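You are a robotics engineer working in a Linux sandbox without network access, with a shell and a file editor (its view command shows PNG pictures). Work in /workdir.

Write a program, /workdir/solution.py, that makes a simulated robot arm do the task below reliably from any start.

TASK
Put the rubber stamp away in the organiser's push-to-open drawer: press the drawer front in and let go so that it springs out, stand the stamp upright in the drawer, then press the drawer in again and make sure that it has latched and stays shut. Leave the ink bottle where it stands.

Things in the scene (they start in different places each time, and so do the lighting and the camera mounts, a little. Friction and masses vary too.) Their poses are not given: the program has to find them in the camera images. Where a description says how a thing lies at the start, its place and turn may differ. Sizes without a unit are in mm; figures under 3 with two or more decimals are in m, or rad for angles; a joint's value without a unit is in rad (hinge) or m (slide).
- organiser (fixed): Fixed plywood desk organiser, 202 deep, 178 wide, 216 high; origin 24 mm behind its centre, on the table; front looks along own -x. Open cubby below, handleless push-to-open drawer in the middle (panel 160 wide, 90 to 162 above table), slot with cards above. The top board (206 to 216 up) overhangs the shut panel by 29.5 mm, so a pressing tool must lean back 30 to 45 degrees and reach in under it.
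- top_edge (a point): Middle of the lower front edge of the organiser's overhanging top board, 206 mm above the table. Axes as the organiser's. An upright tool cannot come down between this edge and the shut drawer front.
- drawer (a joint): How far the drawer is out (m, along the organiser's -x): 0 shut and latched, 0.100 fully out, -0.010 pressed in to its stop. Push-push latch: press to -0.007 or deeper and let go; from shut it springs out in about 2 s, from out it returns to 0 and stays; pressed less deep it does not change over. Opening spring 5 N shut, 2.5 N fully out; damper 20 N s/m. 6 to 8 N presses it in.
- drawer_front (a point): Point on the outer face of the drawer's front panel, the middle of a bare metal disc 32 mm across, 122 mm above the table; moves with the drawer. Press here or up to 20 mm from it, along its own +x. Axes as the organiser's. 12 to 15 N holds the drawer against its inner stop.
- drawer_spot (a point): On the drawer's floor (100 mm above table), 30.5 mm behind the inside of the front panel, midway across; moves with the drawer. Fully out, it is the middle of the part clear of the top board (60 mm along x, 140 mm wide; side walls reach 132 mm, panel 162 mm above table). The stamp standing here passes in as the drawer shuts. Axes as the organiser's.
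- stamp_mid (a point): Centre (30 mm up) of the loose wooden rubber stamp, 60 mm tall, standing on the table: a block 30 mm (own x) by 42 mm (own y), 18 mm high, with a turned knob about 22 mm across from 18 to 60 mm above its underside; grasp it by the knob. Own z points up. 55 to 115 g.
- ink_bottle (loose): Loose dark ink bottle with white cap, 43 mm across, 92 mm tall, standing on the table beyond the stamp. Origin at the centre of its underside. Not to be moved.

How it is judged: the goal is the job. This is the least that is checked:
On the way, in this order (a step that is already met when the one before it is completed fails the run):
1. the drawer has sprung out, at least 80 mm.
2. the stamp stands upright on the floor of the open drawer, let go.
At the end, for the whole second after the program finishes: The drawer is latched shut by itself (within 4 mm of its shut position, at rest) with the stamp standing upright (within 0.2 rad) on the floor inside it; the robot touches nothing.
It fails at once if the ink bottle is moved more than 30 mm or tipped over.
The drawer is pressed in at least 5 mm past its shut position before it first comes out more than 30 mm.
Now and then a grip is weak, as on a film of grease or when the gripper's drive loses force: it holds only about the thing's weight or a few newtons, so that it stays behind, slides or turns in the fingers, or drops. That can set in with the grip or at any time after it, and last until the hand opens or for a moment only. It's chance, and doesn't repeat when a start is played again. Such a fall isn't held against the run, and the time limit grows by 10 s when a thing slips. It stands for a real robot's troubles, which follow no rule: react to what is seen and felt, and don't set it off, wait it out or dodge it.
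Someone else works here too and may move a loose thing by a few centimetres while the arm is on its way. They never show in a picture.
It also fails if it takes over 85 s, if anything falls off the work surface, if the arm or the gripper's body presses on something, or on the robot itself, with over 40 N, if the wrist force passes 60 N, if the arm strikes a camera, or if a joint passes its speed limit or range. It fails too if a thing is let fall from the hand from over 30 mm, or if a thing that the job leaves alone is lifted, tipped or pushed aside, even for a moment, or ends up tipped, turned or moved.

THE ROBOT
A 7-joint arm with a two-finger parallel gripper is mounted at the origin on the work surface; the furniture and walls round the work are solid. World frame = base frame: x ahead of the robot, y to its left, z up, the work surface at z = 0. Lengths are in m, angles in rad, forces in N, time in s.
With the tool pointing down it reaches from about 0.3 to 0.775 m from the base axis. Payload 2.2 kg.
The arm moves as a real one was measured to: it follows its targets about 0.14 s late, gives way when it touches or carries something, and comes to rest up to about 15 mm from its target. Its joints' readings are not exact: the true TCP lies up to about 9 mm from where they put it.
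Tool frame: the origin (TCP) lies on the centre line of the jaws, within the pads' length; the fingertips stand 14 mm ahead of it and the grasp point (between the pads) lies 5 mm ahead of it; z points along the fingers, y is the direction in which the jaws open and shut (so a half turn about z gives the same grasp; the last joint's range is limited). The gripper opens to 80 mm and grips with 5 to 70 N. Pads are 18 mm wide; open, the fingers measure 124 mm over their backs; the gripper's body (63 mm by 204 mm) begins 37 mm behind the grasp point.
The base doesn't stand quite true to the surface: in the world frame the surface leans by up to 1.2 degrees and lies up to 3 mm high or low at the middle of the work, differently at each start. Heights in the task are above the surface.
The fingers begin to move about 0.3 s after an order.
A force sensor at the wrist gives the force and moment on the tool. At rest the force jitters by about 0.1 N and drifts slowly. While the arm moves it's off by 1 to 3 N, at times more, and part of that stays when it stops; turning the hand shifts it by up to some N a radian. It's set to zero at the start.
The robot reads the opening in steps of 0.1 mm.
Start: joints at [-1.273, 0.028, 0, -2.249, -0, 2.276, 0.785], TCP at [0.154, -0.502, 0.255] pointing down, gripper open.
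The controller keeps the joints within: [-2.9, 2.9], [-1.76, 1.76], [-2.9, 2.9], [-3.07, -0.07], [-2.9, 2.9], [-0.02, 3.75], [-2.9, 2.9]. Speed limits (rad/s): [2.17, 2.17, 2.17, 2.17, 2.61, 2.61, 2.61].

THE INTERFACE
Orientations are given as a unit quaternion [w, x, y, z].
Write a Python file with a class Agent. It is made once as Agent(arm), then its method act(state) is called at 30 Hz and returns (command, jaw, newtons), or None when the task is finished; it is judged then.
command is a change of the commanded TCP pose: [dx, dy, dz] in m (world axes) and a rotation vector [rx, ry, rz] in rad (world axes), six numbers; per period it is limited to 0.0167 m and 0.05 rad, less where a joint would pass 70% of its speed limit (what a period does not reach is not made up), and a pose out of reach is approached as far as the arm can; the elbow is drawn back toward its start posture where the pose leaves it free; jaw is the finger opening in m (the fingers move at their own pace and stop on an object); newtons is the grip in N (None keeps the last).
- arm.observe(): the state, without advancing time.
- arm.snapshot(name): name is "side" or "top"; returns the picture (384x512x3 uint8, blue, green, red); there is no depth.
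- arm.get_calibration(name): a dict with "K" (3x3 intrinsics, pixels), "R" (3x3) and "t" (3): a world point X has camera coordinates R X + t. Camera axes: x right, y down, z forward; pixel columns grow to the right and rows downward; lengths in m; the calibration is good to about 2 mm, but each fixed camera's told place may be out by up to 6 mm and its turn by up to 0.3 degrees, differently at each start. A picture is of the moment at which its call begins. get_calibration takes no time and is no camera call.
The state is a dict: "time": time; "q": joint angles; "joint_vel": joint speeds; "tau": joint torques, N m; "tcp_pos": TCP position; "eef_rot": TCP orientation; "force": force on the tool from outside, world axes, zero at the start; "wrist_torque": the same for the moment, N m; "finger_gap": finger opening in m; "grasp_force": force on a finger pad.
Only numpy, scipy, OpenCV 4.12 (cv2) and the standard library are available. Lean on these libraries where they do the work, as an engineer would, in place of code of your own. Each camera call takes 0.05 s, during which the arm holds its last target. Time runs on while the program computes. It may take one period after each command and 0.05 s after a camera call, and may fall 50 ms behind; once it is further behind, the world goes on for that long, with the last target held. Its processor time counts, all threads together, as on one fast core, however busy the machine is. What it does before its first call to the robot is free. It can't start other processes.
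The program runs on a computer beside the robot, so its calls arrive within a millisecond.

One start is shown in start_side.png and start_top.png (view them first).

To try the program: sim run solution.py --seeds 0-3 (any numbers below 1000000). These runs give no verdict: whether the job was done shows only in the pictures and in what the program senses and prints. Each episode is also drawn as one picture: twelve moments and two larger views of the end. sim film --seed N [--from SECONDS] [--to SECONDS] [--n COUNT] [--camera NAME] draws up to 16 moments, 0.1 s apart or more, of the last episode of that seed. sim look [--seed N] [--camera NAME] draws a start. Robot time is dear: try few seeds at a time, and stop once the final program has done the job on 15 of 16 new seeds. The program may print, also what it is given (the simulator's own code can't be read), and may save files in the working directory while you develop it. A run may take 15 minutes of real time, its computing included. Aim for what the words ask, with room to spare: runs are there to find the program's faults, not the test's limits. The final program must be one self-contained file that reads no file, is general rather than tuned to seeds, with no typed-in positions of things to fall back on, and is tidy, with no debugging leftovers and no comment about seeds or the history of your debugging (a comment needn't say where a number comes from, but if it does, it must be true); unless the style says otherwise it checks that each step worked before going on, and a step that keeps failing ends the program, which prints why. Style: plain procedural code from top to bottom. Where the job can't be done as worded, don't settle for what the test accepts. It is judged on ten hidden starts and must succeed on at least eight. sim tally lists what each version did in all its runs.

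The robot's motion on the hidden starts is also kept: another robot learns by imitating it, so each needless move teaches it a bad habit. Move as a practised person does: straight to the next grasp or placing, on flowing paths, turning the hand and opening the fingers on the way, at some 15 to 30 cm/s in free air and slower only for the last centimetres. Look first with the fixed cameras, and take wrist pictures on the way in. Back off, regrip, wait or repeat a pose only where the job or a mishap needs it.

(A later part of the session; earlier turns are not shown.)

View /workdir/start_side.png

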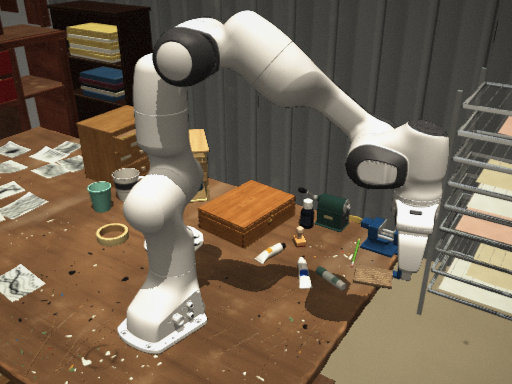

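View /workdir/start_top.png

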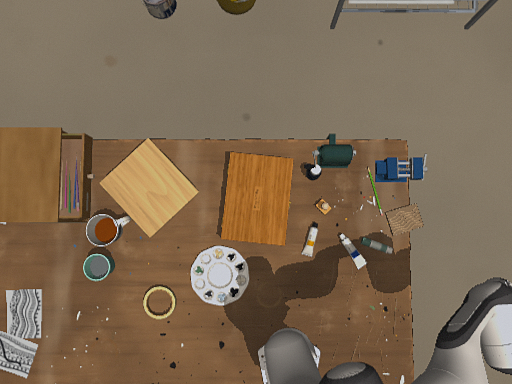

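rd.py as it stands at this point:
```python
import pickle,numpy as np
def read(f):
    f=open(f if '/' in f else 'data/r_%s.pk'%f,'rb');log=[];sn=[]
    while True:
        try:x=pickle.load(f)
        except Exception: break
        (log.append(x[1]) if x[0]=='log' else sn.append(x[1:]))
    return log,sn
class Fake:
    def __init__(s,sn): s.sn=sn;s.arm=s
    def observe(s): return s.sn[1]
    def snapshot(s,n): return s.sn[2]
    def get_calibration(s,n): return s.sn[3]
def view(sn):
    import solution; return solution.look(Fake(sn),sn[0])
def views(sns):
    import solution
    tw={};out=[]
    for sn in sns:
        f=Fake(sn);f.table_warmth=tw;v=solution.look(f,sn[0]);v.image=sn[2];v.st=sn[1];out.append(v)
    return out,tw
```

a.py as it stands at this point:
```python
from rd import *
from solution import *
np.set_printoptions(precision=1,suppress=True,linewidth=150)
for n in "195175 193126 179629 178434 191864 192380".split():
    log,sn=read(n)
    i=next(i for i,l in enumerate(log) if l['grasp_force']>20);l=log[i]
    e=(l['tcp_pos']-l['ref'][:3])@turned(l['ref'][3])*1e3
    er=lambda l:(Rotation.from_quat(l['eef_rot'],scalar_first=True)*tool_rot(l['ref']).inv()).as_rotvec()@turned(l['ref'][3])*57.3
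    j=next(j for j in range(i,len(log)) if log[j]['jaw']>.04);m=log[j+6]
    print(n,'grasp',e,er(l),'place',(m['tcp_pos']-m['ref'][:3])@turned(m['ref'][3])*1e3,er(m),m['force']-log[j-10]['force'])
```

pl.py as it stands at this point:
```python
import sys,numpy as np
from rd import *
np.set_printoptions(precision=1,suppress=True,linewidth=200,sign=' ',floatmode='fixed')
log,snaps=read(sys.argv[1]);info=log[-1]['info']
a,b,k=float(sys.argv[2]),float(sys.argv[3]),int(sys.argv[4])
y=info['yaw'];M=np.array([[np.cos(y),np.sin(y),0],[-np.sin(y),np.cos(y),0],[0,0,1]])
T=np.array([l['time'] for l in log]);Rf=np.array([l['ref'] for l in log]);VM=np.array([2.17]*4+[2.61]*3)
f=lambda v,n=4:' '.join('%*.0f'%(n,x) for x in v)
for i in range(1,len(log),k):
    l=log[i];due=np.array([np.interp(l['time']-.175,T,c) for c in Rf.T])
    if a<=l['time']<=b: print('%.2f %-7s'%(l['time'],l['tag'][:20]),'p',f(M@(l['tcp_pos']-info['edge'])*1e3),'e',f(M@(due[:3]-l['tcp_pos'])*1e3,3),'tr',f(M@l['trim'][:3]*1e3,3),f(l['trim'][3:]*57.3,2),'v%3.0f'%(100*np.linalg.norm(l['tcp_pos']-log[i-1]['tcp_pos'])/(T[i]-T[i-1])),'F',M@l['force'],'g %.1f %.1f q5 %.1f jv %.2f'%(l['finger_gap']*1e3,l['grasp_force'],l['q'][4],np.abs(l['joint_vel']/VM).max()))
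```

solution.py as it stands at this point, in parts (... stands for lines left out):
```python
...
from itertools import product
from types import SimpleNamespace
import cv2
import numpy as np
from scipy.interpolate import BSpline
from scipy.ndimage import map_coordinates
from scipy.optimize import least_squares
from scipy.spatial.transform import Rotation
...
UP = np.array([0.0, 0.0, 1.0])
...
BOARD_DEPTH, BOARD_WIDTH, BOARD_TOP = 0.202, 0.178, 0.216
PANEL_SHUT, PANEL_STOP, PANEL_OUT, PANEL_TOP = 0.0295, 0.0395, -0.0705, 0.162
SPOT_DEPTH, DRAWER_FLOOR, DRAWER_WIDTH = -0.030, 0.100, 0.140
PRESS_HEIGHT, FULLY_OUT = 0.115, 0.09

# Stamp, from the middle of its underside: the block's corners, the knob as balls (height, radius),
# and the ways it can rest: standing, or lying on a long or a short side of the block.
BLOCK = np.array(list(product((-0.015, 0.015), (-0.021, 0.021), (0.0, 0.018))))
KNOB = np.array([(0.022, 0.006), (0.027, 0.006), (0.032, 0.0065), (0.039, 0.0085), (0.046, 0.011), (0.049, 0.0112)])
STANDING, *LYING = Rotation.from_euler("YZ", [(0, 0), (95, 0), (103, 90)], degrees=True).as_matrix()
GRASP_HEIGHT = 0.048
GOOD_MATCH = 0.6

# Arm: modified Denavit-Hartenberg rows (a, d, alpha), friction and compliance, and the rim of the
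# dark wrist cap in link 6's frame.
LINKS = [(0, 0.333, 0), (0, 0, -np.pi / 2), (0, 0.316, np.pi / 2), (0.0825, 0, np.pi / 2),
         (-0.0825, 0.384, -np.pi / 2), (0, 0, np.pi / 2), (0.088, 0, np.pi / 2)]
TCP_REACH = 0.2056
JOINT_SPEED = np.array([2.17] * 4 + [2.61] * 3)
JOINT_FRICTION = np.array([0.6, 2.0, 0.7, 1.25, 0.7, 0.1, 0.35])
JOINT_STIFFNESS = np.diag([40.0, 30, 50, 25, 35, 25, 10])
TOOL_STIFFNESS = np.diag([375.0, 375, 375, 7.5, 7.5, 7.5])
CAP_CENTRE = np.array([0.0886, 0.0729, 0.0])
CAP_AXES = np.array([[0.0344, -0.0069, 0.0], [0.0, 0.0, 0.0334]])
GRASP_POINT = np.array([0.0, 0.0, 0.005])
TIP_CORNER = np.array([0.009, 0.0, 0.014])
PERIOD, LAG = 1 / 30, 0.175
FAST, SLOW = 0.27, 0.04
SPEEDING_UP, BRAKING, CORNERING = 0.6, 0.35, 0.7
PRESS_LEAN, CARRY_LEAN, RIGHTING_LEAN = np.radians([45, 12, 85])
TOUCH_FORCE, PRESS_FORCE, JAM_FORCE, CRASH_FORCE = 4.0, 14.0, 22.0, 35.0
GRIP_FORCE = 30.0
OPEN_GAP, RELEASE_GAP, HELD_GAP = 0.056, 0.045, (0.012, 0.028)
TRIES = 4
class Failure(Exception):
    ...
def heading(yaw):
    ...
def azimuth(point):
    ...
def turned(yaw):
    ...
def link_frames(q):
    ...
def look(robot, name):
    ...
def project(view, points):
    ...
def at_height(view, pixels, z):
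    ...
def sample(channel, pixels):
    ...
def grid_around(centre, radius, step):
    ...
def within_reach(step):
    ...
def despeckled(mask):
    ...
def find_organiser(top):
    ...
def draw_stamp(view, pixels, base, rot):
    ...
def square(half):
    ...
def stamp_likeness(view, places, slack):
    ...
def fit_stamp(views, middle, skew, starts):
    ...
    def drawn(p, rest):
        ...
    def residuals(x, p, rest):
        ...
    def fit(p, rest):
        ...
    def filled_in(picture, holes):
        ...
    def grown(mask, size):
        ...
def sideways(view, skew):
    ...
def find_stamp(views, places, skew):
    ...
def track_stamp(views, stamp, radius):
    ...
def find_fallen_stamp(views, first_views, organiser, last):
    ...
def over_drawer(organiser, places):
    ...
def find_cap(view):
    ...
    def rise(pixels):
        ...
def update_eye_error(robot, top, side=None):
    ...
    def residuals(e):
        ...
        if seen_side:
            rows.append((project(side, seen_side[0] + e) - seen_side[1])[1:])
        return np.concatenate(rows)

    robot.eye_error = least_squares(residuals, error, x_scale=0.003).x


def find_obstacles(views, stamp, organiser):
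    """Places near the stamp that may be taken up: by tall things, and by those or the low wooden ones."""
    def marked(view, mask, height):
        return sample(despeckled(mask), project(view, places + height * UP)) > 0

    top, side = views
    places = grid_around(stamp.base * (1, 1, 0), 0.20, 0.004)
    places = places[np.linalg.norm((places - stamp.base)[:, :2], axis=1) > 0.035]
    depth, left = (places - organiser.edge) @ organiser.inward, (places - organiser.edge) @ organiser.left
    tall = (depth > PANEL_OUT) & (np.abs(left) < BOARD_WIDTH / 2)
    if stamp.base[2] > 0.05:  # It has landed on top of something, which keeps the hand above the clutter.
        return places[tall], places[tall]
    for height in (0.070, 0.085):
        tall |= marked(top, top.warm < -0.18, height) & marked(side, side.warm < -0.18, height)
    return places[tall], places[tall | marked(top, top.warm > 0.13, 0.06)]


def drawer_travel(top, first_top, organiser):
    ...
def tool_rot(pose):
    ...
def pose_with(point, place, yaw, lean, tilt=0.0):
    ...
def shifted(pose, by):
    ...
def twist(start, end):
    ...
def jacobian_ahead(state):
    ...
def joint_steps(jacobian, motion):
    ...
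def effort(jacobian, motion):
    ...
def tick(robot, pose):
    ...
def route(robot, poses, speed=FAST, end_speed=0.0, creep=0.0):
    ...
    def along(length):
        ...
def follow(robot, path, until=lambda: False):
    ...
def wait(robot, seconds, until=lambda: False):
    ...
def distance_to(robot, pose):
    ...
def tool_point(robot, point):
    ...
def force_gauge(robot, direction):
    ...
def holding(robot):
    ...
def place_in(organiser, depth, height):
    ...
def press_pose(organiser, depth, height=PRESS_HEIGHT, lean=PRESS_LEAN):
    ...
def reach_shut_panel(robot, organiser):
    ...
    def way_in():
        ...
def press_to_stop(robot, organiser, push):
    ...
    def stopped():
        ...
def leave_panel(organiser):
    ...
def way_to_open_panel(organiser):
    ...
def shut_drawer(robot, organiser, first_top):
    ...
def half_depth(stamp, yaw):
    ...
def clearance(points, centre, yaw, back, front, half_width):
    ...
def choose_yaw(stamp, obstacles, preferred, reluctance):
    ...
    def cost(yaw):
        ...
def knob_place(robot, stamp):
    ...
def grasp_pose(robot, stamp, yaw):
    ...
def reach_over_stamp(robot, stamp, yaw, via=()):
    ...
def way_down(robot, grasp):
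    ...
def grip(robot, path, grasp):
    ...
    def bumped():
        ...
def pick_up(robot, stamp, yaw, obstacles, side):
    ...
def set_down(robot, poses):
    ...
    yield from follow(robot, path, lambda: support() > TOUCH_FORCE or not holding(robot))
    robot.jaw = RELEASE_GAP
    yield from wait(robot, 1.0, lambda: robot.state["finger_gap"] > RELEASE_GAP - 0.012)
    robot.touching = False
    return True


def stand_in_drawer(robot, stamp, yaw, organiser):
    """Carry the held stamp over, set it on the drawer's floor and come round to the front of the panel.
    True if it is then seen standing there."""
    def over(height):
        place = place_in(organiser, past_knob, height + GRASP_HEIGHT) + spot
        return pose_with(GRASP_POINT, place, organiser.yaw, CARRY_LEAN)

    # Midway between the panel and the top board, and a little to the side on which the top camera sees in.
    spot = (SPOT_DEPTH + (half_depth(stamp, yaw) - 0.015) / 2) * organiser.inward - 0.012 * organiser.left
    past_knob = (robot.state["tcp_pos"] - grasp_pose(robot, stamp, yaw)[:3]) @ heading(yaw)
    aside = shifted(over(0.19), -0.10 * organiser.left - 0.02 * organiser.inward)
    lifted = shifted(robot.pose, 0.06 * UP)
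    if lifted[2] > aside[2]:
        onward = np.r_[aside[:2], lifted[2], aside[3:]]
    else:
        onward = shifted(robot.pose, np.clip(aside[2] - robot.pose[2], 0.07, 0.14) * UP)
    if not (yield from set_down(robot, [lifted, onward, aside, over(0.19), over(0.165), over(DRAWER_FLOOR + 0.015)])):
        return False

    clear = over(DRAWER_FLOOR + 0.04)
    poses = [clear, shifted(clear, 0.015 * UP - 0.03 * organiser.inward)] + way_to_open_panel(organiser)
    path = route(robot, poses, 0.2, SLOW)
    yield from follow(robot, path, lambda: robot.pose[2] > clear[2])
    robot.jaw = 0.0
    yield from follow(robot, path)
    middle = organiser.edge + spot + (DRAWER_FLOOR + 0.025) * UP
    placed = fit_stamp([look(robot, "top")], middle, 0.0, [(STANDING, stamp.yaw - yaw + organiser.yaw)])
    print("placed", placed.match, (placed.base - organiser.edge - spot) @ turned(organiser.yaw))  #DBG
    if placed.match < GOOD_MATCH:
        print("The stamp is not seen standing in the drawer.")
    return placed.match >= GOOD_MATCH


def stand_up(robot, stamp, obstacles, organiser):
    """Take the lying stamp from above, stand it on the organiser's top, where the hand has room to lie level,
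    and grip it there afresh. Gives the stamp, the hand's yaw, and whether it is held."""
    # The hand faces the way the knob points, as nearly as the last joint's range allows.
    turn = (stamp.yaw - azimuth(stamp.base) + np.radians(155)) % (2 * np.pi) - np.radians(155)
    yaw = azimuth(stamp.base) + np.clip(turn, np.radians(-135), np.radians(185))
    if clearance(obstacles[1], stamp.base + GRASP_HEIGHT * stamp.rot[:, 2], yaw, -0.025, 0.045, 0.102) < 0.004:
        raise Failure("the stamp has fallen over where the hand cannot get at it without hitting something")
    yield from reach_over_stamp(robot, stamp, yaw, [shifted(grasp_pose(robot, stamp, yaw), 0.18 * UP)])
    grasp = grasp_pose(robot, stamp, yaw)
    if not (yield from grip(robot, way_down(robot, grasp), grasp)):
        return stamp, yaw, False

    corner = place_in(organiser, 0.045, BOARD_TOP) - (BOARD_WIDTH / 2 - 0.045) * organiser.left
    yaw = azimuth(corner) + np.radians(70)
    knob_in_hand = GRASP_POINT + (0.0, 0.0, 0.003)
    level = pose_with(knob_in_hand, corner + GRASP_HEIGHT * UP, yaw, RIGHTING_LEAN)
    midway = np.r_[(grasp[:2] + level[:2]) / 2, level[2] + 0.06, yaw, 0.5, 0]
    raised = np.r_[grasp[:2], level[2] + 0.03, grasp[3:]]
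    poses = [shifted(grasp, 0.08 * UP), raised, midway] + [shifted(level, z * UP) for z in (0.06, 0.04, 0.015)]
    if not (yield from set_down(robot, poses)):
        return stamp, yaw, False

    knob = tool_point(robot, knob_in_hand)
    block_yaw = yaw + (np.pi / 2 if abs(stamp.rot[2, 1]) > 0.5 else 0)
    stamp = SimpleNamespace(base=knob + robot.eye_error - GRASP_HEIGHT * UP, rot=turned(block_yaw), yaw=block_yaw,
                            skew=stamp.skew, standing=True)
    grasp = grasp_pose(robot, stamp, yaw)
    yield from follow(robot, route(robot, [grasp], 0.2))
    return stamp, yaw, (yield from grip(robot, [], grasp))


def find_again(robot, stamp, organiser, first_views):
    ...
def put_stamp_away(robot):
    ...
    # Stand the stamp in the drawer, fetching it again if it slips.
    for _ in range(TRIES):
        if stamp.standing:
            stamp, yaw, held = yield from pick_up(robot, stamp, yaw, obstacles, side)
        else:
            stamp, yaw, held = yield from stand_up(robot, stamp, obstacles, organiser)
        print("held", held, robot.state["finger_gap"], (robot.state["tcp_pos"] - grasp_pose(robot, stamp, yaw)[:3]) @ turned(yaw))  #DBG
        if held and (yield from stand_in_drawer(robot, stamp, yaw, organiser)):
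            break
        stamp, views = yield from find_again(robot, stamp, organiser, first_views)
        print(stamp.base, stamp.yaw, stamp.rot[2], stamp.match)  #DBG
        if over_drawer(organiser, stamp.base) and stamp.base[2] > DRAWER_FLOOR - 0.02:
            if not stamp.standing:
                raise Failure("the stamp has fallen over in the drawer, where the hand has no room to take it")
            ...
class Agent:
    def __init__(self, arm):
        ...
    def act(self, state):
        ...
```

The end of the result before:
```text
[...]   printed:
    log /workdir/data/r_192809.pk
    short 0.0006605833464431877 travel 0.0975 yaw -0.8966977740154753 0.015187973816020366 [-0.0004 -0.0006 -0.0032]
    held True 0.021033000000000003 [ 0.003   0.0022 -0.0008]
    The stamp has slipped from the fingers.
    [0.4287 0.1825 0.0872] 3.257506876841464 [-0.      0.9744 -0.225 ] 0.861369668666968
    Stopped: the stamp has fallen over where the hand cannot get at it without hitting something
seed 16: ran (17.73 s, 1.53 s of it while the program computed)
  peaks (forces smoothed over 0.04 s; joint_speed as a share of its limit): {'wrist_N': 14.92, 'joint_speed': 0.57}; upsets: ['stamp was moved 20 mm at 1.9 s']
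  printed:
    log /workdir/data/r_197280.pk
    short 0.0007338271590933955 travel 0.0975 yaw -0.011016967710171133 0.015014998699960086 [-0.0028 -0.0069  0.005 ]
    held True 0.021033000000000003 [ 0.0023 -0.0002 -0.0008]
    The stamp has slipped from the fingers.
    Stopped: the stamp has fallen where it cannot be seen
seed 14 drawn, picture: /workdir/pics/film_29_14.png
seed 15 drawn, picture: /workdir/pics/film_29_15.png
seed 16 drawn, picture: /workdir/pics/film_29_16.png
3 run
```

```bash
cd /workdir; cat > a.py <<'E'
from rd import *
from solution import *
import sys
T=[]
for n in sys.argv[1:]:
    log,sn=read(n);v,_=views(sn)
    w=lambda v:cv2.applyColorMap(np.clip(v.warm*400+128,0,255).astype(np.uint8),cv2.COLORMAP_TURBO)
    T.append(np.hstack([cv2.resize(x,None,fx=2.5,fy=2.5) for x in (v[-2].image[130:290,130:340],w(v[-2])[130:290,130:340],v[-1].image[120:280,150:340])]))
cv2.imwrite('pics/z.png',np.vstack(T))
E
python3 a.py 203806 192809 197280
```

View /workdir/pics/z.png

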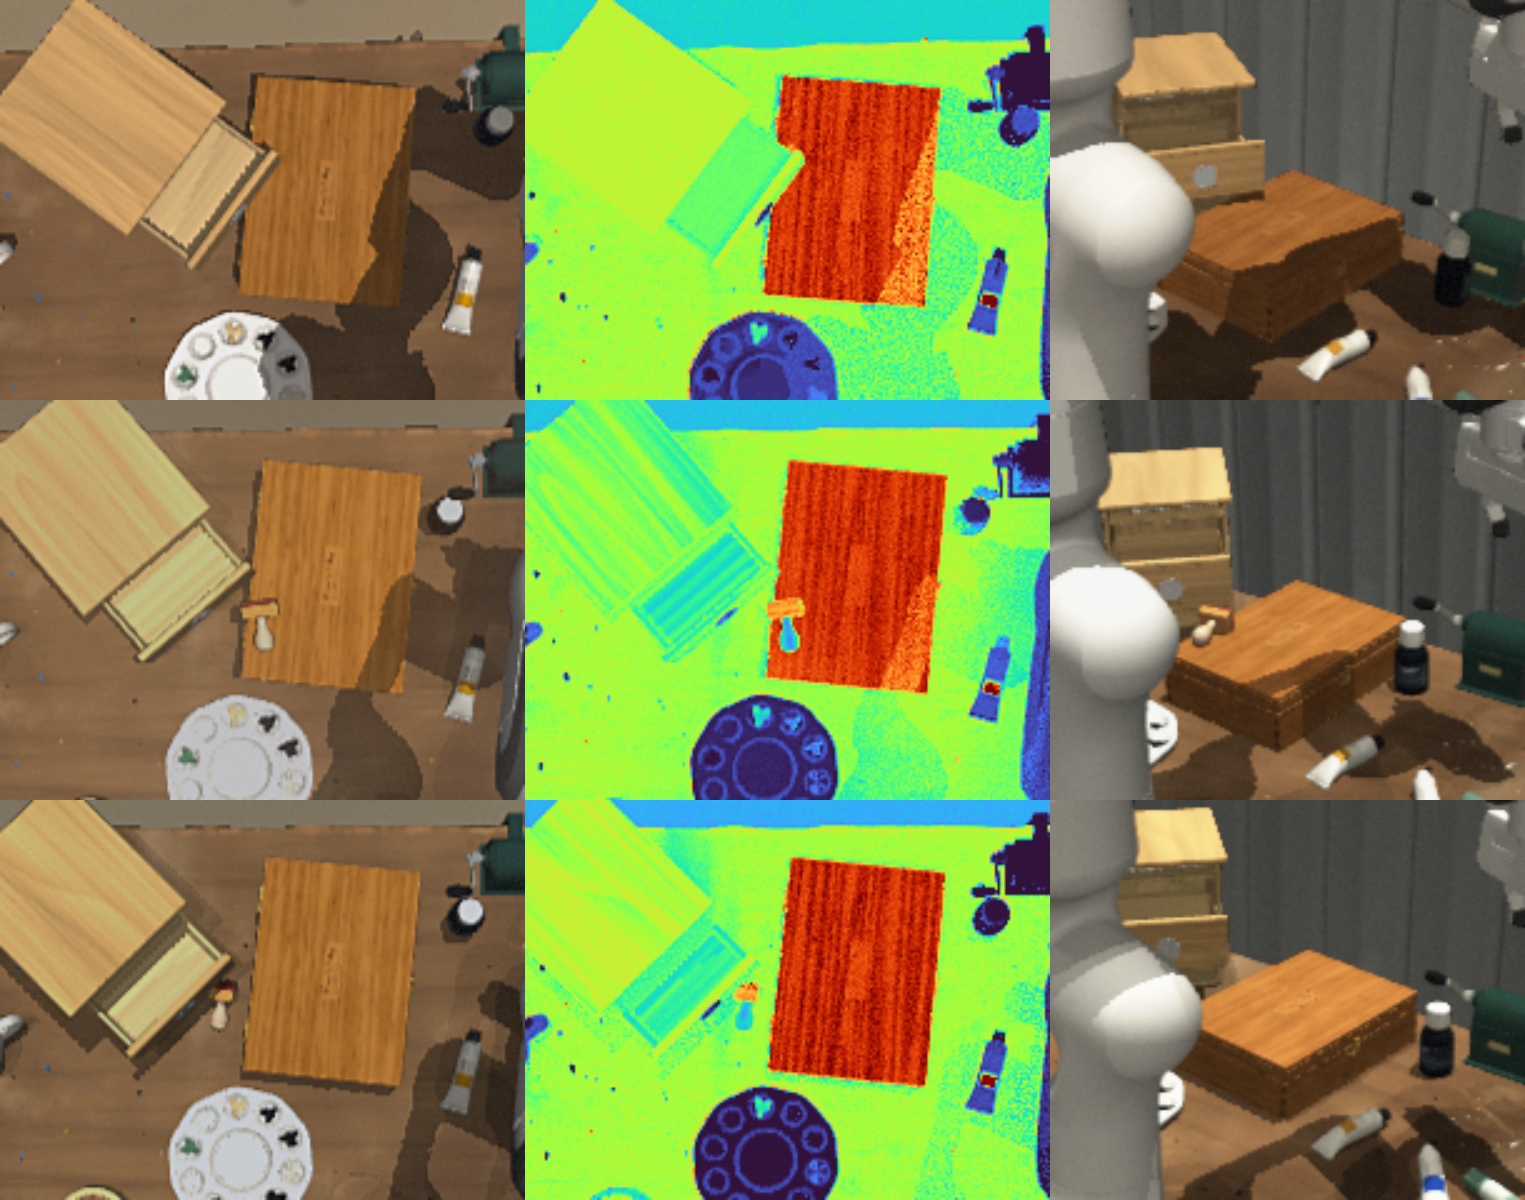

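```bash
cd /workdir; python3 - <<'E'
s=open('solution.py').read()
def rep(a,b):
    global s
    assert s.count(a)>=1,a
    s=s.replace(a,b)
def between(a,b,new):
    global s
    i=s.index(a);j=s.index(b,i+1) if b else len(s);s=s[:i]+new+s[j:]
between("    # The hand faces the way the knob","    yield from reach_over_stamp(robot, stamp, yaw, [shifted",'''    # The hand faces the way the knob points, as nearly as the neighbours and the last joint's range allow;
    # the closing pads turn the stamp by the rest.
    turns = np.radians(np.arange(-135, 186, 5))
    misfits = np.abs((azimuth(stamp.base) + turns - stamp.yaw + np.pi) % (2 * np.pi) - np.pi)
    knob = stamp.base + GRASP_HEIGHT * stamp.rot[:, 2]
    choices = [(misfit, yaw) for misfit, yaw in zip(misfits, azimuth(stamp.base) + turns)
               if misfit < np.radians(35) and clearance(obstacles[1], knob, yaw, -0.025, 0.045, 0.102) > 0.006]
    if not choices:
        raise Failure("the stamp has fallen over where the hand cannot get at it without hitting something")
    _, yaw = min(choices)
''')
between("    lifted = shifted(robot.pose, 0.06 * UP)","    clear = over(",'''    # Carry it no higher than need be: over the low clutter, and over the bottle only if that is in the way.
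    way = (aside - robot.pose)[:3] * (1, 1, 0)
    blocked = clearance(obstacles[0], stamp.base, azimuth(way), 0.0, 0.15, 0.0) < 0.04
    lift = np.clip((0.13 if blocked else 0.10) - stamp.base[2], 0.045, None)
    lifted = shifted(robot.pose, lift * UP)
    onward = lifted + (aside - lifted) * ((1, 1, 0, 1, 1, 1) if lifted[2] > aside[2] else (0.3, 0.3, 0, 0.3, 0.3, 0.3))
    poses = [shifted(robot.pose, 0.7 * lift * UP), lifted, onward, aside, over(0.19), over(0.165),
             over(DRAWER_FLOOR + 0.015)]
    if not (yield from set_down(robot, poses)):
        return False

''')
rep("def stand_in_drawer(robot, stamp, yaw, organiser):","def stand_in_drawer(robot, stamp, yaw, obstacles, organiser):")
rep("stand_in_drawer(robot, stamp, yaw, organiser))","stand_in_drawer(robot, stamp, yaw, obstacles, organiser))")
open('solution.py','w').write(s)
E
cat > hack2.py <<'E'

# development only: topple the stamp once instead of carrying it to the drawer
_sid=stand_in_drawer
def stand_in_drawer(robot, stamp, yaw, obstacles, organiser):
    if hasattr(robot,'toppled'): return (yield from _sid(robot, stamp, yaw, obstacles, organiser))
    robot.toppled=True
    p=pose_with(GRASP_POINT,np.array(WHERE),YAW,LEAN)
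    yield from follow(robot,route(robot,[shifted(robot.pose,.14*UP),shifted(robot.pose,.18*UP),shifted(p,.1*UP),p]))
    robot.jaw=.06
    yield from wait(robot,.8)
    yield from follow(robot,route(robot,[shifted(p,.05*UP)]))
    return False
E
(cat solution.py wrap.py hack2.py; echo "WHERE=(.45,.08,.125);YAW=0.;LEAN=-.7") > dev.py; sim run dev.py --seeds 14 | sed 's/np.float64//g'
```

```text
seed 14: ran (18.05 s, 0.95 s of it while the program computed)
  peaks (forces smoothed over 0.04 s; joint_speed as a share of its limit): {'wrist_N': 31.11, 'joint_speed': 0.57}
  printed:
    log /workdir/data/r_203806.pk
    short -0.00041747608424030257 travel 0.0995 yaw -0.14856299530984152 0.02279636772178646 [-0.001   0.0013 -0.0017]
    held True 0.021033000000000003 [ 0.0016 -0.0002 -0.0008]
    [0.4404 0.0864 0.0937] 0.17903804352322902 [-0.      0.9744 -0.225 ] 0.8254794692837957
    Stopped: the stamp has fallen over where the hand cannot get at it without hitting something
seed 14 drawn, picture: /workdir/pics/film_30_14.png
1 run
```

```bash
cd /workdir; (cat solution.py wrap.py hack2.py; echo "WHERE=(.43,.05,.135);YAW=0.5;LEAN=.7") > dev.py; sim run dev.py --seeds 16 | sed 's/np.float64//g';(cat solution.py wrap.py hack2.py; echo "WHERE=(.45,.06,.135);YAW=1.3;LEAN=.7") > dev.py; sim run dev.py --seeds 17 | sed 's/np.float64//g'
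```

```text
seed 16: ran (33.39 s, 1.74 s of it while the program computed)
  peaks (forces smoothed over 0.04 s; joint_speed as a share of its limit): {'wrist_N': 17.13, 'joint_speed': 0.65}; upsets: ['stamp was moved 20 mm at 1.9 s']
  printed:
    log /workdir/data/r_197280.pk
    short 0.0007276893840390727 travel 0.0975 yaw -0.011445443396715216 0.015231461442462938 [-0.0028 -0.0069  0.0051]
    held True 0.021033000000000003 [ 0.0023 -0.0002 -0.0008]
    [0.4304 0.0542 0.0847] 1.4787279470835706 [0. 0. 1.] 0.943948417870336
    held True 0.021033000000000003 [ 0.0004 -0.0001 -0.0006]
    placed 0.794707493026597 [ 0.0007 -0.0036  0.1   ]
    The stamp is put away and the drawer has latched.
seed 16 drawn, picture: /workdir/pics/film_31_16.png
1 run
seed 17: ran (32.01 s, 1.82 s of it while the program computed)
  peaks (forces smoothed over 0.04 s; joint_speed as a share of its limit): {'wrist_N': 17.5, 'joint_speed': 0.58}
  printed:
    log /workdir/data/r_180822.pk
    short 0.00014258477221556484 travel 0.0975 yaw 0.22847043245317528 0.015400896322516558 [-0.0049 -0.0008  0.0002]
    held True 0.021033000000000003 [ 0.0028 -0.0008 -0.0008]
    [0.4543 0.0679 0.0744] 1.3034980546711101 [0. 0. 1.] 0.9514238316294619
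    held True 0.021033000000000003 [ 0.     -0.0004 -0.0007]
    placed 0.7650517882603668 [ 0.0007 -0.0039  0.1   ]
    The stamp is put away and the drawer has latched.
seed 17 drawn, picture: /workdir/pics/film_32_17.png
1 run
```

```bash
cd /workdir; cat > a.py <<'E'
from rd import *
from solution import *
for n in "197280 180822 203806 192809".split():
    v,_=views(read(n)[1][:2]);print(find_stamp(v,within_reach(.003),0.).base)
E
python3 a.py; sed -i 's/^GRASP_HEIGHT = 0.048/GRASP_HEIGHT = 0.050/' solution.py;  (cat solution.py wrap.py hack2.py; echo "WHERE=(.45,.06,.135);YAW=1.0;LEAN=1.15") > dev.py; sim run dev.py --seeds 17 | sed 's/np.float64//g'
```

```text
[ 0.40623006 -0.15687433  0.0118464 ]
[ 0.42312551 -0.14494752 -0.00376534]
[ 0.44983086 -0.16829255 -0.00131842]
[ 0.42647313 -0.2208455  -0.01247455]
seed 17: ran (32.14 s, 1.72 s of it while the program computed)
  peaks (forces smoothed over 0.04 s; joint_speed as a share of its limit): {'wrist_N': 17.43, 'joint_speed': 0.6}
  printed:
    log /workdir/data/r_180822.pk
    short 0.00014258477221556484 travel 0.0975 yaw 0.22847043245317528 0.015400896322516558 [-0.0048 -0.0008 -0.    ]
    held True 0.021033000000000003 [ 0.0027 -0.0007 -0.0009]
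    [0.4676 0.0795 0.0743] 0.9662001815184598 [0. 0. 1.] 0.9413919092146171
    held True 0.021033000000000003 [ 0.0003 -0.0001 -0.0007]
    placed 0.7650795810345432 [-0.0003 -0.0043  0.1   ]
    The stamp is put away and the drawer has latched.
seed 17 drawn, picture: /workdir/pics/film_33_17.png
1 run
```

```bash
cd /workdir; python3 - <<'E'
s=open('solution.py').read()
def rep(a,b):
    global s
    assert s.count(a)>=1,a
    s=s.replace(a,b)
rep("GRASP_HEIGHT = 0.050","GRASP_HEIGHT = 0.052")
rep("    lift = np.clip((0.13 if blocked else 0.10) - stamp.base[2], 0.045, None)\n","    lift = 0.05 if perched(stamp) else 0.13 if blocked else 0.11\n")
rep("    if stamp.base[2] > 0.05:  # It has landed on top of something, which keeps the hand above the clutter.","    if perched(stamp):")
rep('def find_obstacles','''def perched(stamp):
    """Whether the stamp is on top of something, which keeps the hand above the clutter on the table."""
    return stamp.base[2] > 0.05


def find_obstacles''')
open('solution.py','w').write(s)
E
(cat solution.py wrap.py hack2.py; echo "WHERE=(.45,.04,.135);YAW=1.0;LEAN=1.6") > dev.py; sim run dev.py --seeds 17 | sed 's/np.float64//g'
```

```text
seed 17: ran (41.41 s, 1.71 s of it while the program computed)
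  peaks (forces smoothed over 0.04 s; joint_speed as a share of its limit): {'wrist_N': 18.45, 'joint_speed': 0.59}
  printed:
    log /workdir/data/r_180822.pk
    short 0.00014473068855621685 travel 0.0975 yaw 0.22847043245317528 0.015400896322516558 [-0.0048 -0.0008 -0.0001]
    held True 0.021033000000000003 [ 0.0026 -0.0005 -0.0009]
    [0.4659 0.0575 0.088 ] 4.186757536808968 [-0.9962  0.     -0.0872] 0.9074914372401833
    held True 0.020787 [ 0.0001 -0.003  -0.0024]
    placed 0.7532248644028658 [-0.0045 -0.0043  0.1   ]
    The stamp is put away and the drawer has latched.
seed 17 drawn, picture: /workdir/pics/film_34_17.png
1 run
```

```bash
cd /workdir; sim film --seed 17 --from 16 --to 36 --n 16 --camera side; (cat solution.py wrap.py hack2.py; echo "WHERE=(.43,.06,.14);YAW=0.3;LEAN=-1.2") > dev.py; sim run dev.py --seeds 18 | sed 's/np.float64//g'; ls -t pics | head -3
```

```text
picture: /workdir/pics/part_0_17.png
seed 18: ran (15.96 s, 0.21 s of it while the program computed)
  peaks (forces smoothed over 0.04 s; joint_speed as a share of its limit): {'wrist_N': 35.11, 'joint_speed': 0.63}; upsets: ['stamp was moved 35 mm at 8.2 s']
  printed:
    log /workdir/data/r_174773.pk
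    short -0.000534650160536408 travel 0.0975 yaw -0.33919947130666184 0.01967558614733645 [0.0023 0.002  0.0033]
    The stamp has been moved.
    The fingers have met something on the way down.
    held False 0.055965 [0.0034 0.0024 0.0382]
    [ 0.5172 -0.1169  0.0019] -0.5052145874957024 [0. 0. 1.] 0.8967781256475453
    The fingers have met something on the way down.
    held False 0.055965 [ 0.0011 -0.0013  0.0379]
    [ 0.5172 -0.1169  0.0019] -0.5052145874957024 [0. 0. 1.] 0.8967781256475453
    The fingers have met something on the way down.
    held False 0.055965 [ 0.0013 -0.0014  0.0379]
    [ 0.5172 -0.1169  0.0019] -0.5052145874957024 [0. 0. 1.] 0.8967781256475453
    The fingers have met something on the way down.
    held False 0.055965 [ 0.0014 -0.0015  0.0379]
    [ 0.5172 -0.1169  0.0019] -0.5052145874957024 [0. 0. 1.] 0.8967781256475453
    Stopped: the stamp could not be brought into the drawer
seed 18 drawn, picture: /workdir/pics/film_35_18.png
1 run
film_35_18.png
part_0_17.png
film_34_17.png
```

View /workdir/pics/part_0_17.png

View /workdir/pics/film_35_18.png

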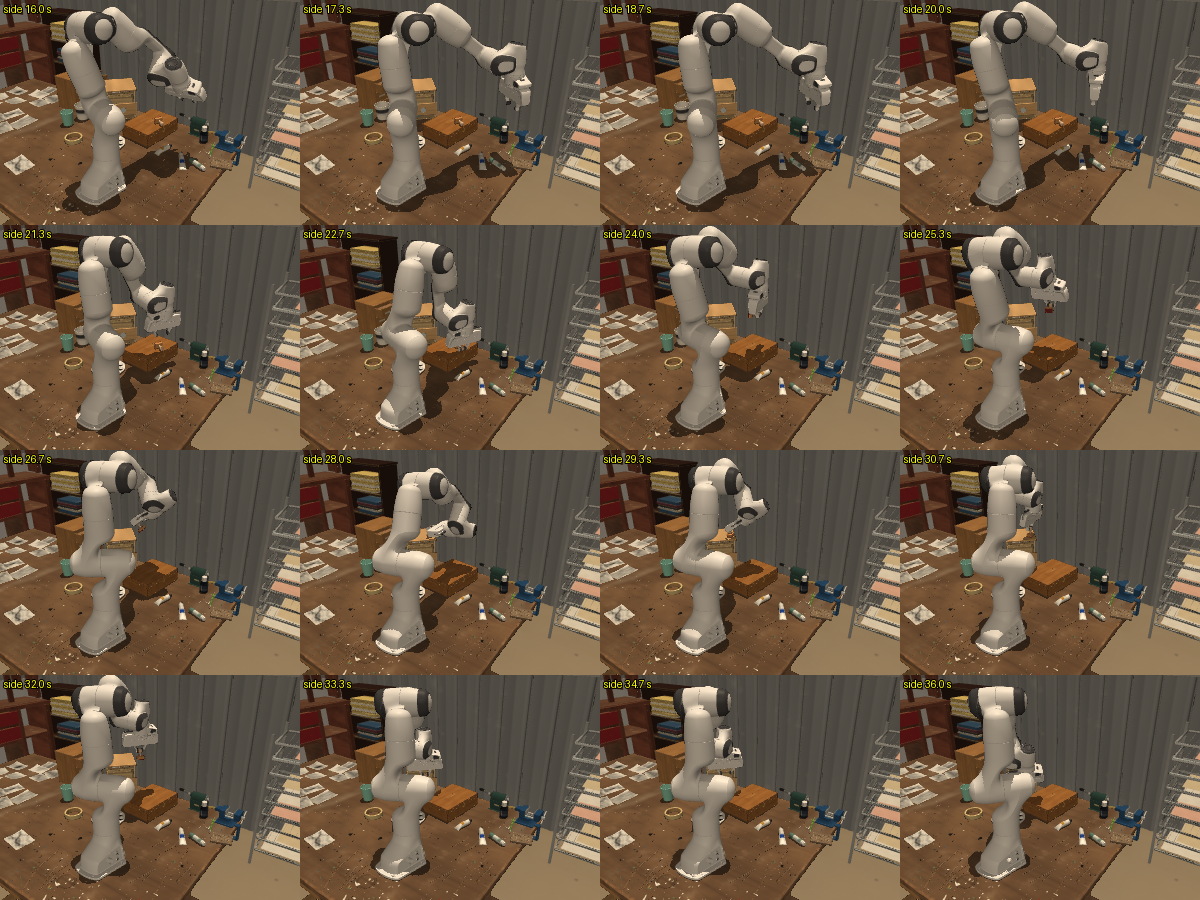

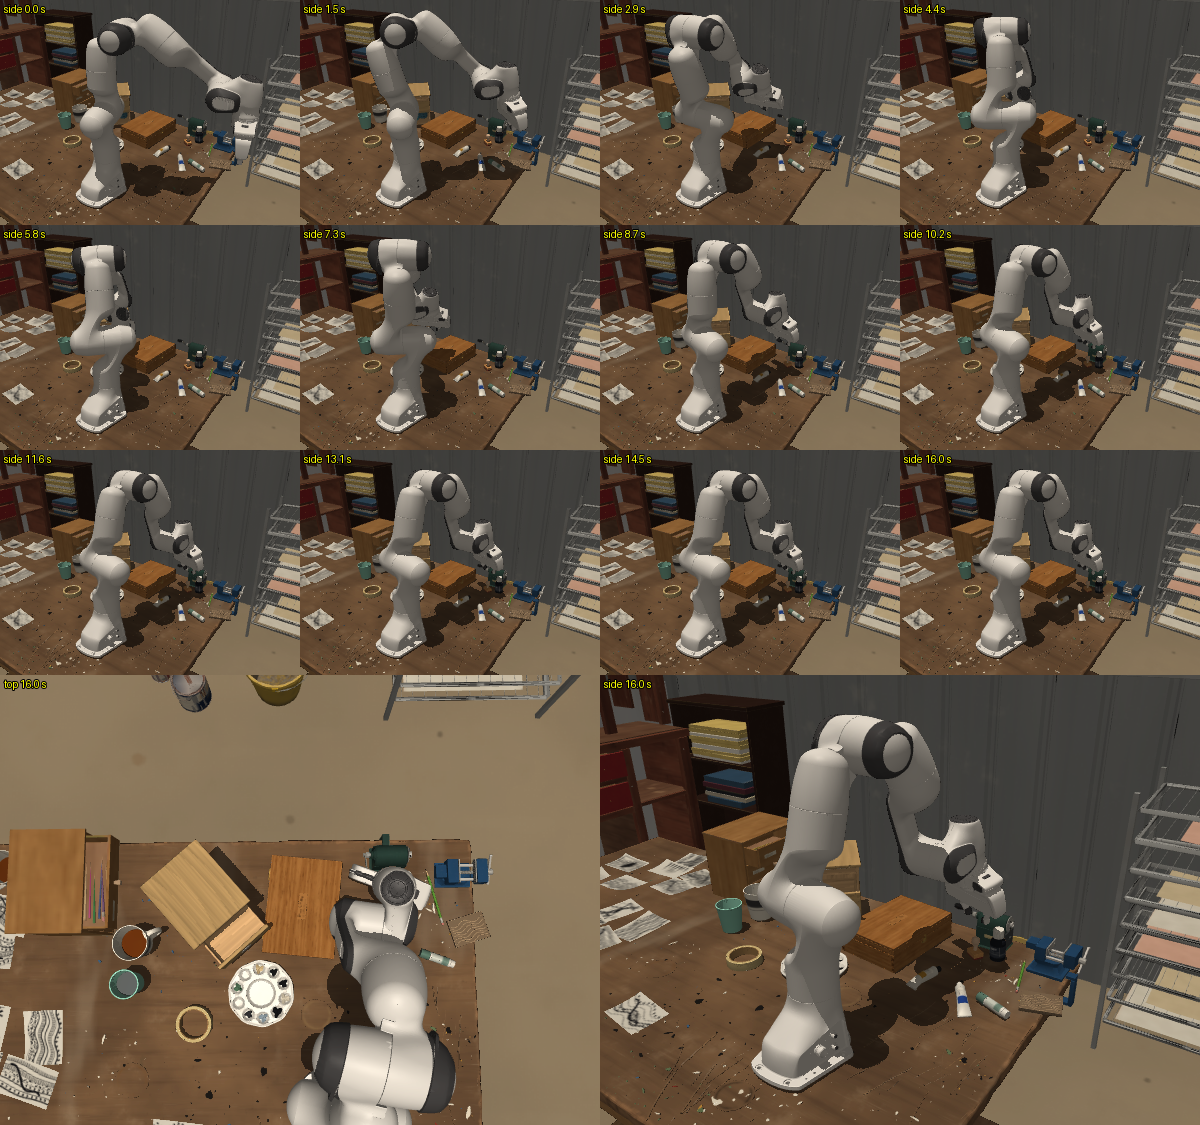

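```bash
cd /workdir; cat > a.py <<'E'
from rd import *
from solution import *
np.set_printoptions(precision=3,suppress=True)
log,sn=read('174773');v,_=views(sn);o=find_organiser(v[0]);s=find_stamp(v[:2],within_reach(.003),0.)
ob=find_obstacles(v[3:5],s,o);s2=track_stamp([v[6]],s,.08);print(s.base,s2.base,s2.yaw)
y=choose_yaw(s2,ob,-.339,.02);print(y)
for yy in np.arange(-100,100,10): print(yy,'%.3f %.3f'%(clearance(ob[0],s2.base,np.radians(yy),-.042,.024,.104),clearance(ob[0],s2.base,np.radians(yy),-.015,.012,.05)))
top=v[3];im=cv2.resize(top.image,None,fx=8,fy=8,interpolation=cv2.INTER_CUBIC)
for p in project(top,ob[0]+.08*UP): cv2.circle(im,tuple((p*8+4).astype(int)),1,(0,0,255),-1)
b=np.array([[-.042,-.104,.085],[.024,-.104,.085],[.024,.104,.085],[-.042,.104,.085]])@turned(y).T+s2.base
cv2.polylines(im,[(project(top,b)*8+4).astype(np.int32)],True,(0,255,0))
cv2.circle(im,tuple((project(top,s2.base+.05*UP)*8+4).astype(int)),25,(0,255,0),2)
c=(project(top,s2.base)*8).astype(int);sd=cv2.resize(v[4].image,None,fx=8,fy=8,interpolation=cv2.INTER_CUBIC);d=(project(v[4],s2.base+.05*UP)*8).astype(int)
cv2.imwrite('pics/z.png',np.hstack([im[c[1]-400:c[1]+400,c[0]-400:c[0]+400],sd[d[1]-400:d[1]+400,d[0]-400:d[0]+400]]))
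E
python3 a.py; python3 pl.py 174773 8.2 10.3 2 | cut -c1-150
```

View /workdir/pics/z.png

```text
[ 0.486 -0.134  0.002] [ 0.517 -0.117  0.002] -0.5052145874957024
-0.36198634363064475
-100 -0.033 -0.013
-90 -0.031 -0.012
-80 -0.033 -0.013
-70 -0.033 -0.012
-60 -0.033 -0.012
-50 -0.033 -0.009
-40 -0.032 -0.005
-30 -0.029 -0.001
-20 -0.019 -0.004
-10 -0.023 -0.008
0 -0.031 -0.011
10 -0.033 -0.013
20 -0.033 -0.013
30 -0.033 -0.013
40 -0.033 -0.012
50 -0.033 -0.006
60 -0.033 -0.009
70 -0.033 -0.013
80 -0.033 -0.012
90 -0.033 -0.013
8.28 reach_over_stamp/fol p -181 -271  196 e  -1  -3   1 tr  -1   0   1  0 -0 -0 v 19 F [-0.7 -0.8 -0.1] g 56.0 0.0 q5 0.2 jv 0.21
8.34 reach_over_stamp/fol p -186 -282  192 e  -2  -6   0 tr  -1  -0   1  0 -0 -0 v 20 F [-0.8 -0.4 -0.2] g 56.0 0.0 q5 0.2 jv 0.34
8.41 pick_up/follow p -191 -295  188 e  -1  -2   1 tr  -1  -1   1  0 -0 -0 v 23 F [-0.5 -0.7  0.3] g 56.0 0.0 q5 0.1 jv 0.34
8.59 pick_up/follow p -205 -327  174 e  -1  -5  -3 tr  -1  -1   0  0 -0 -0 v 15 F [-0.4 -1.6 -0.6] g 56.0 0.0 q5 0.0 jv 0.18
8.66 pick_up/follow p -207 -335  168 e   1  -2  -1 tr  -1  -2   0  0 -0 -1 v 14 F [-0.9 -0.5  0.3] g 56.0 0.0 q5 0.0 jv 0.30
8.72 pick_up/follow p -208 -343  163 e   1   1   1 tr  -1  -2   0  0 -0 -1 v 15 F [-1.8 -0.9 -0.5] g 56.0 0.0 q5 -0.0 jv 0.27
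8.79 pick_up/follow p -209 -351  157 e   1   1   2 tr  -1  -2   0  0 -0 -0 v 15 F [-0.2 -1.0 -0.6] g 56.0 0.0 q5 -0.1 jv 0.22
8.86 pick_up/follow p -208 -358  151 e   2   1   2 tr  -1  -1   1  0 -0 -0 v 14 F [-0.5 -1.3 -0.6] g 56.0 0.0 q5 -0.1 jv 0.22
8.93 pick_up/follow p -205 -364  145 e   2   1   2 tr  -0  -1   1  0 -0 -0 v 14 F [-1.1 -1.4 -0.3] g 56.0 0.0 q5 -0.1 jv 0.22
8.99 pick_up/follow p -201 -370  139 e   3   1   2 tr   0  -1   1  0 -0 -0 v 14 F [-1.1 -1.8  0.2] g 56.0 0.0 q5 -0.1 jv 0.22
9.06 pick_up/follow p -195 -374  132 e   3   1   2 tr   0  -1   1  0 -0 -0 v 14 F [-0.1 -0.8  0.4] g 56.0 0.0 q5 -0.1 jv 0.22
9.18 pick_up/grip/follow p -186 -378  118 e   1  -0   0 tr   1  -1   1  0 -0 -0 v 15 F [-0.3 -1.0 -0.7] g 56.0 0.0 q5 -0.1 jv 0.20
9.24 pick_up/grip/follow p -183 -379  110 e  -2  -0  -1 tr   0  -1   1 -0 -0 -0 v 13 F [ 0.3 -0.1  0.1] g 56.0 0.0 q5 -0.2 jv 0.19
9.31 pick_up/grip/follow p -182 -380  100 e  -3   0  -0 tr   0  -1   1 -0 -0 -0 v 15 F [ 0.7 -1.0  0.7] g 56.0 0.0 q5 -0.2 jv 0.20
9.38 find_again/follow p -181 -381   94 e  -4   2  -2 tr  -0  -1   1 -0 -0 -0 v  7 F [-5.3  5.5 21.5] g 56.0 0.0 q5 -0.2 jv 0.22
9.44 find_again/follow p -179 -383   94 e  -5   4 -11 tr  -1  -0  -0 -0 -0 -0 v  2 F [-1.1  0.6 13.0] g 56.0 0.0 q5 -0.2 jv 0.04
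9.51 find_again/follow p -179 -383   94 e  -5   4 -18 tr  -2   0  -2  0  0 -0 v  0 F [ 0.4 -0.3 12.0] g 56.0 0.0 q5 -0.2 jv 0.00
9.57 find_again/follow p -179 -383   94 e  -5   4 -17 tr  -2   1  -5  0  0 -0 v  0 F [ 0.4 -0.4 12.1] g 56.0 0.0 q5 -0.2 jv 0.00
9.64 find_again/follow p -179 -383   94 e  -5   4 -13 tr  -3   1  -7  0  0 -0 v  0 F [ 0.6 -1.0  8.7] g 56.0 0.0 q5 -0.2 jv 0.02
9.71 find_again/follow p -180 -382   94 e  -4   3  -6 tr  -4   2  -8  0  1 -0 v  3 F [-0.0 -1.5  2.8] g 56.0 0.0 q5 -0.2 jv 0.09
9.78 find_again/follow p -183 -380   95 e  -2   1   3 tr  -4   2  -8  0  1 -0 v  5 F [-0.4 -0.4 -0.7] g 56.0 0.0 q5 -0.2 jv 0.11
9.84 find_again/follow p -185 -379   97 e   0  -1  11 tr  -4   2  -6  0  1 -0 v  6 F [-0.4 -0.2 -1.1] g 56.0 0.0 q5 -0.2 jv 0.10
9.91 find_again/follow p -185 -378  104 e   1  -1  13 tr  -4   2  -5  0  1 -0 v 11 F [-0.6 -0.8 -0.6] g 56.0 0.0 q5 -0.2 jv 0.14
9.97 find_again/follow p -185 -379  112 e   1  -0  11 tr  -4   2  -3  0  1 -0 v 14 F [ 0.2 -1.1 -0.1] g 56.0 0.0 q5 -0.1 jv 0.17
10.04 find_again/wait p -185 -380  122 e   1   0   6 tr  -4   2  -2  0  1 -0 v 14 F [ 0.1 -2.0  0.5] g 56.0 0.0 q5 -0.1 jv 0.16
10.11 find_again/wait p -185 -380  129 e   1   0   2 tr  -4   2  -2  0  1 -0 v 10 F [-0.2 -0.8  0.7] g 56.0 0.0 q5 -0.1 jv 0.12
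10.18 find_again/wait p -186 -379  134 e   1  -1  -2 tr  -4   2  -2  0  1 -0 v  6 F [-0.6 -0.9  1.1] g 56.0 0.0 q5 -0.1 jv 0.07
```

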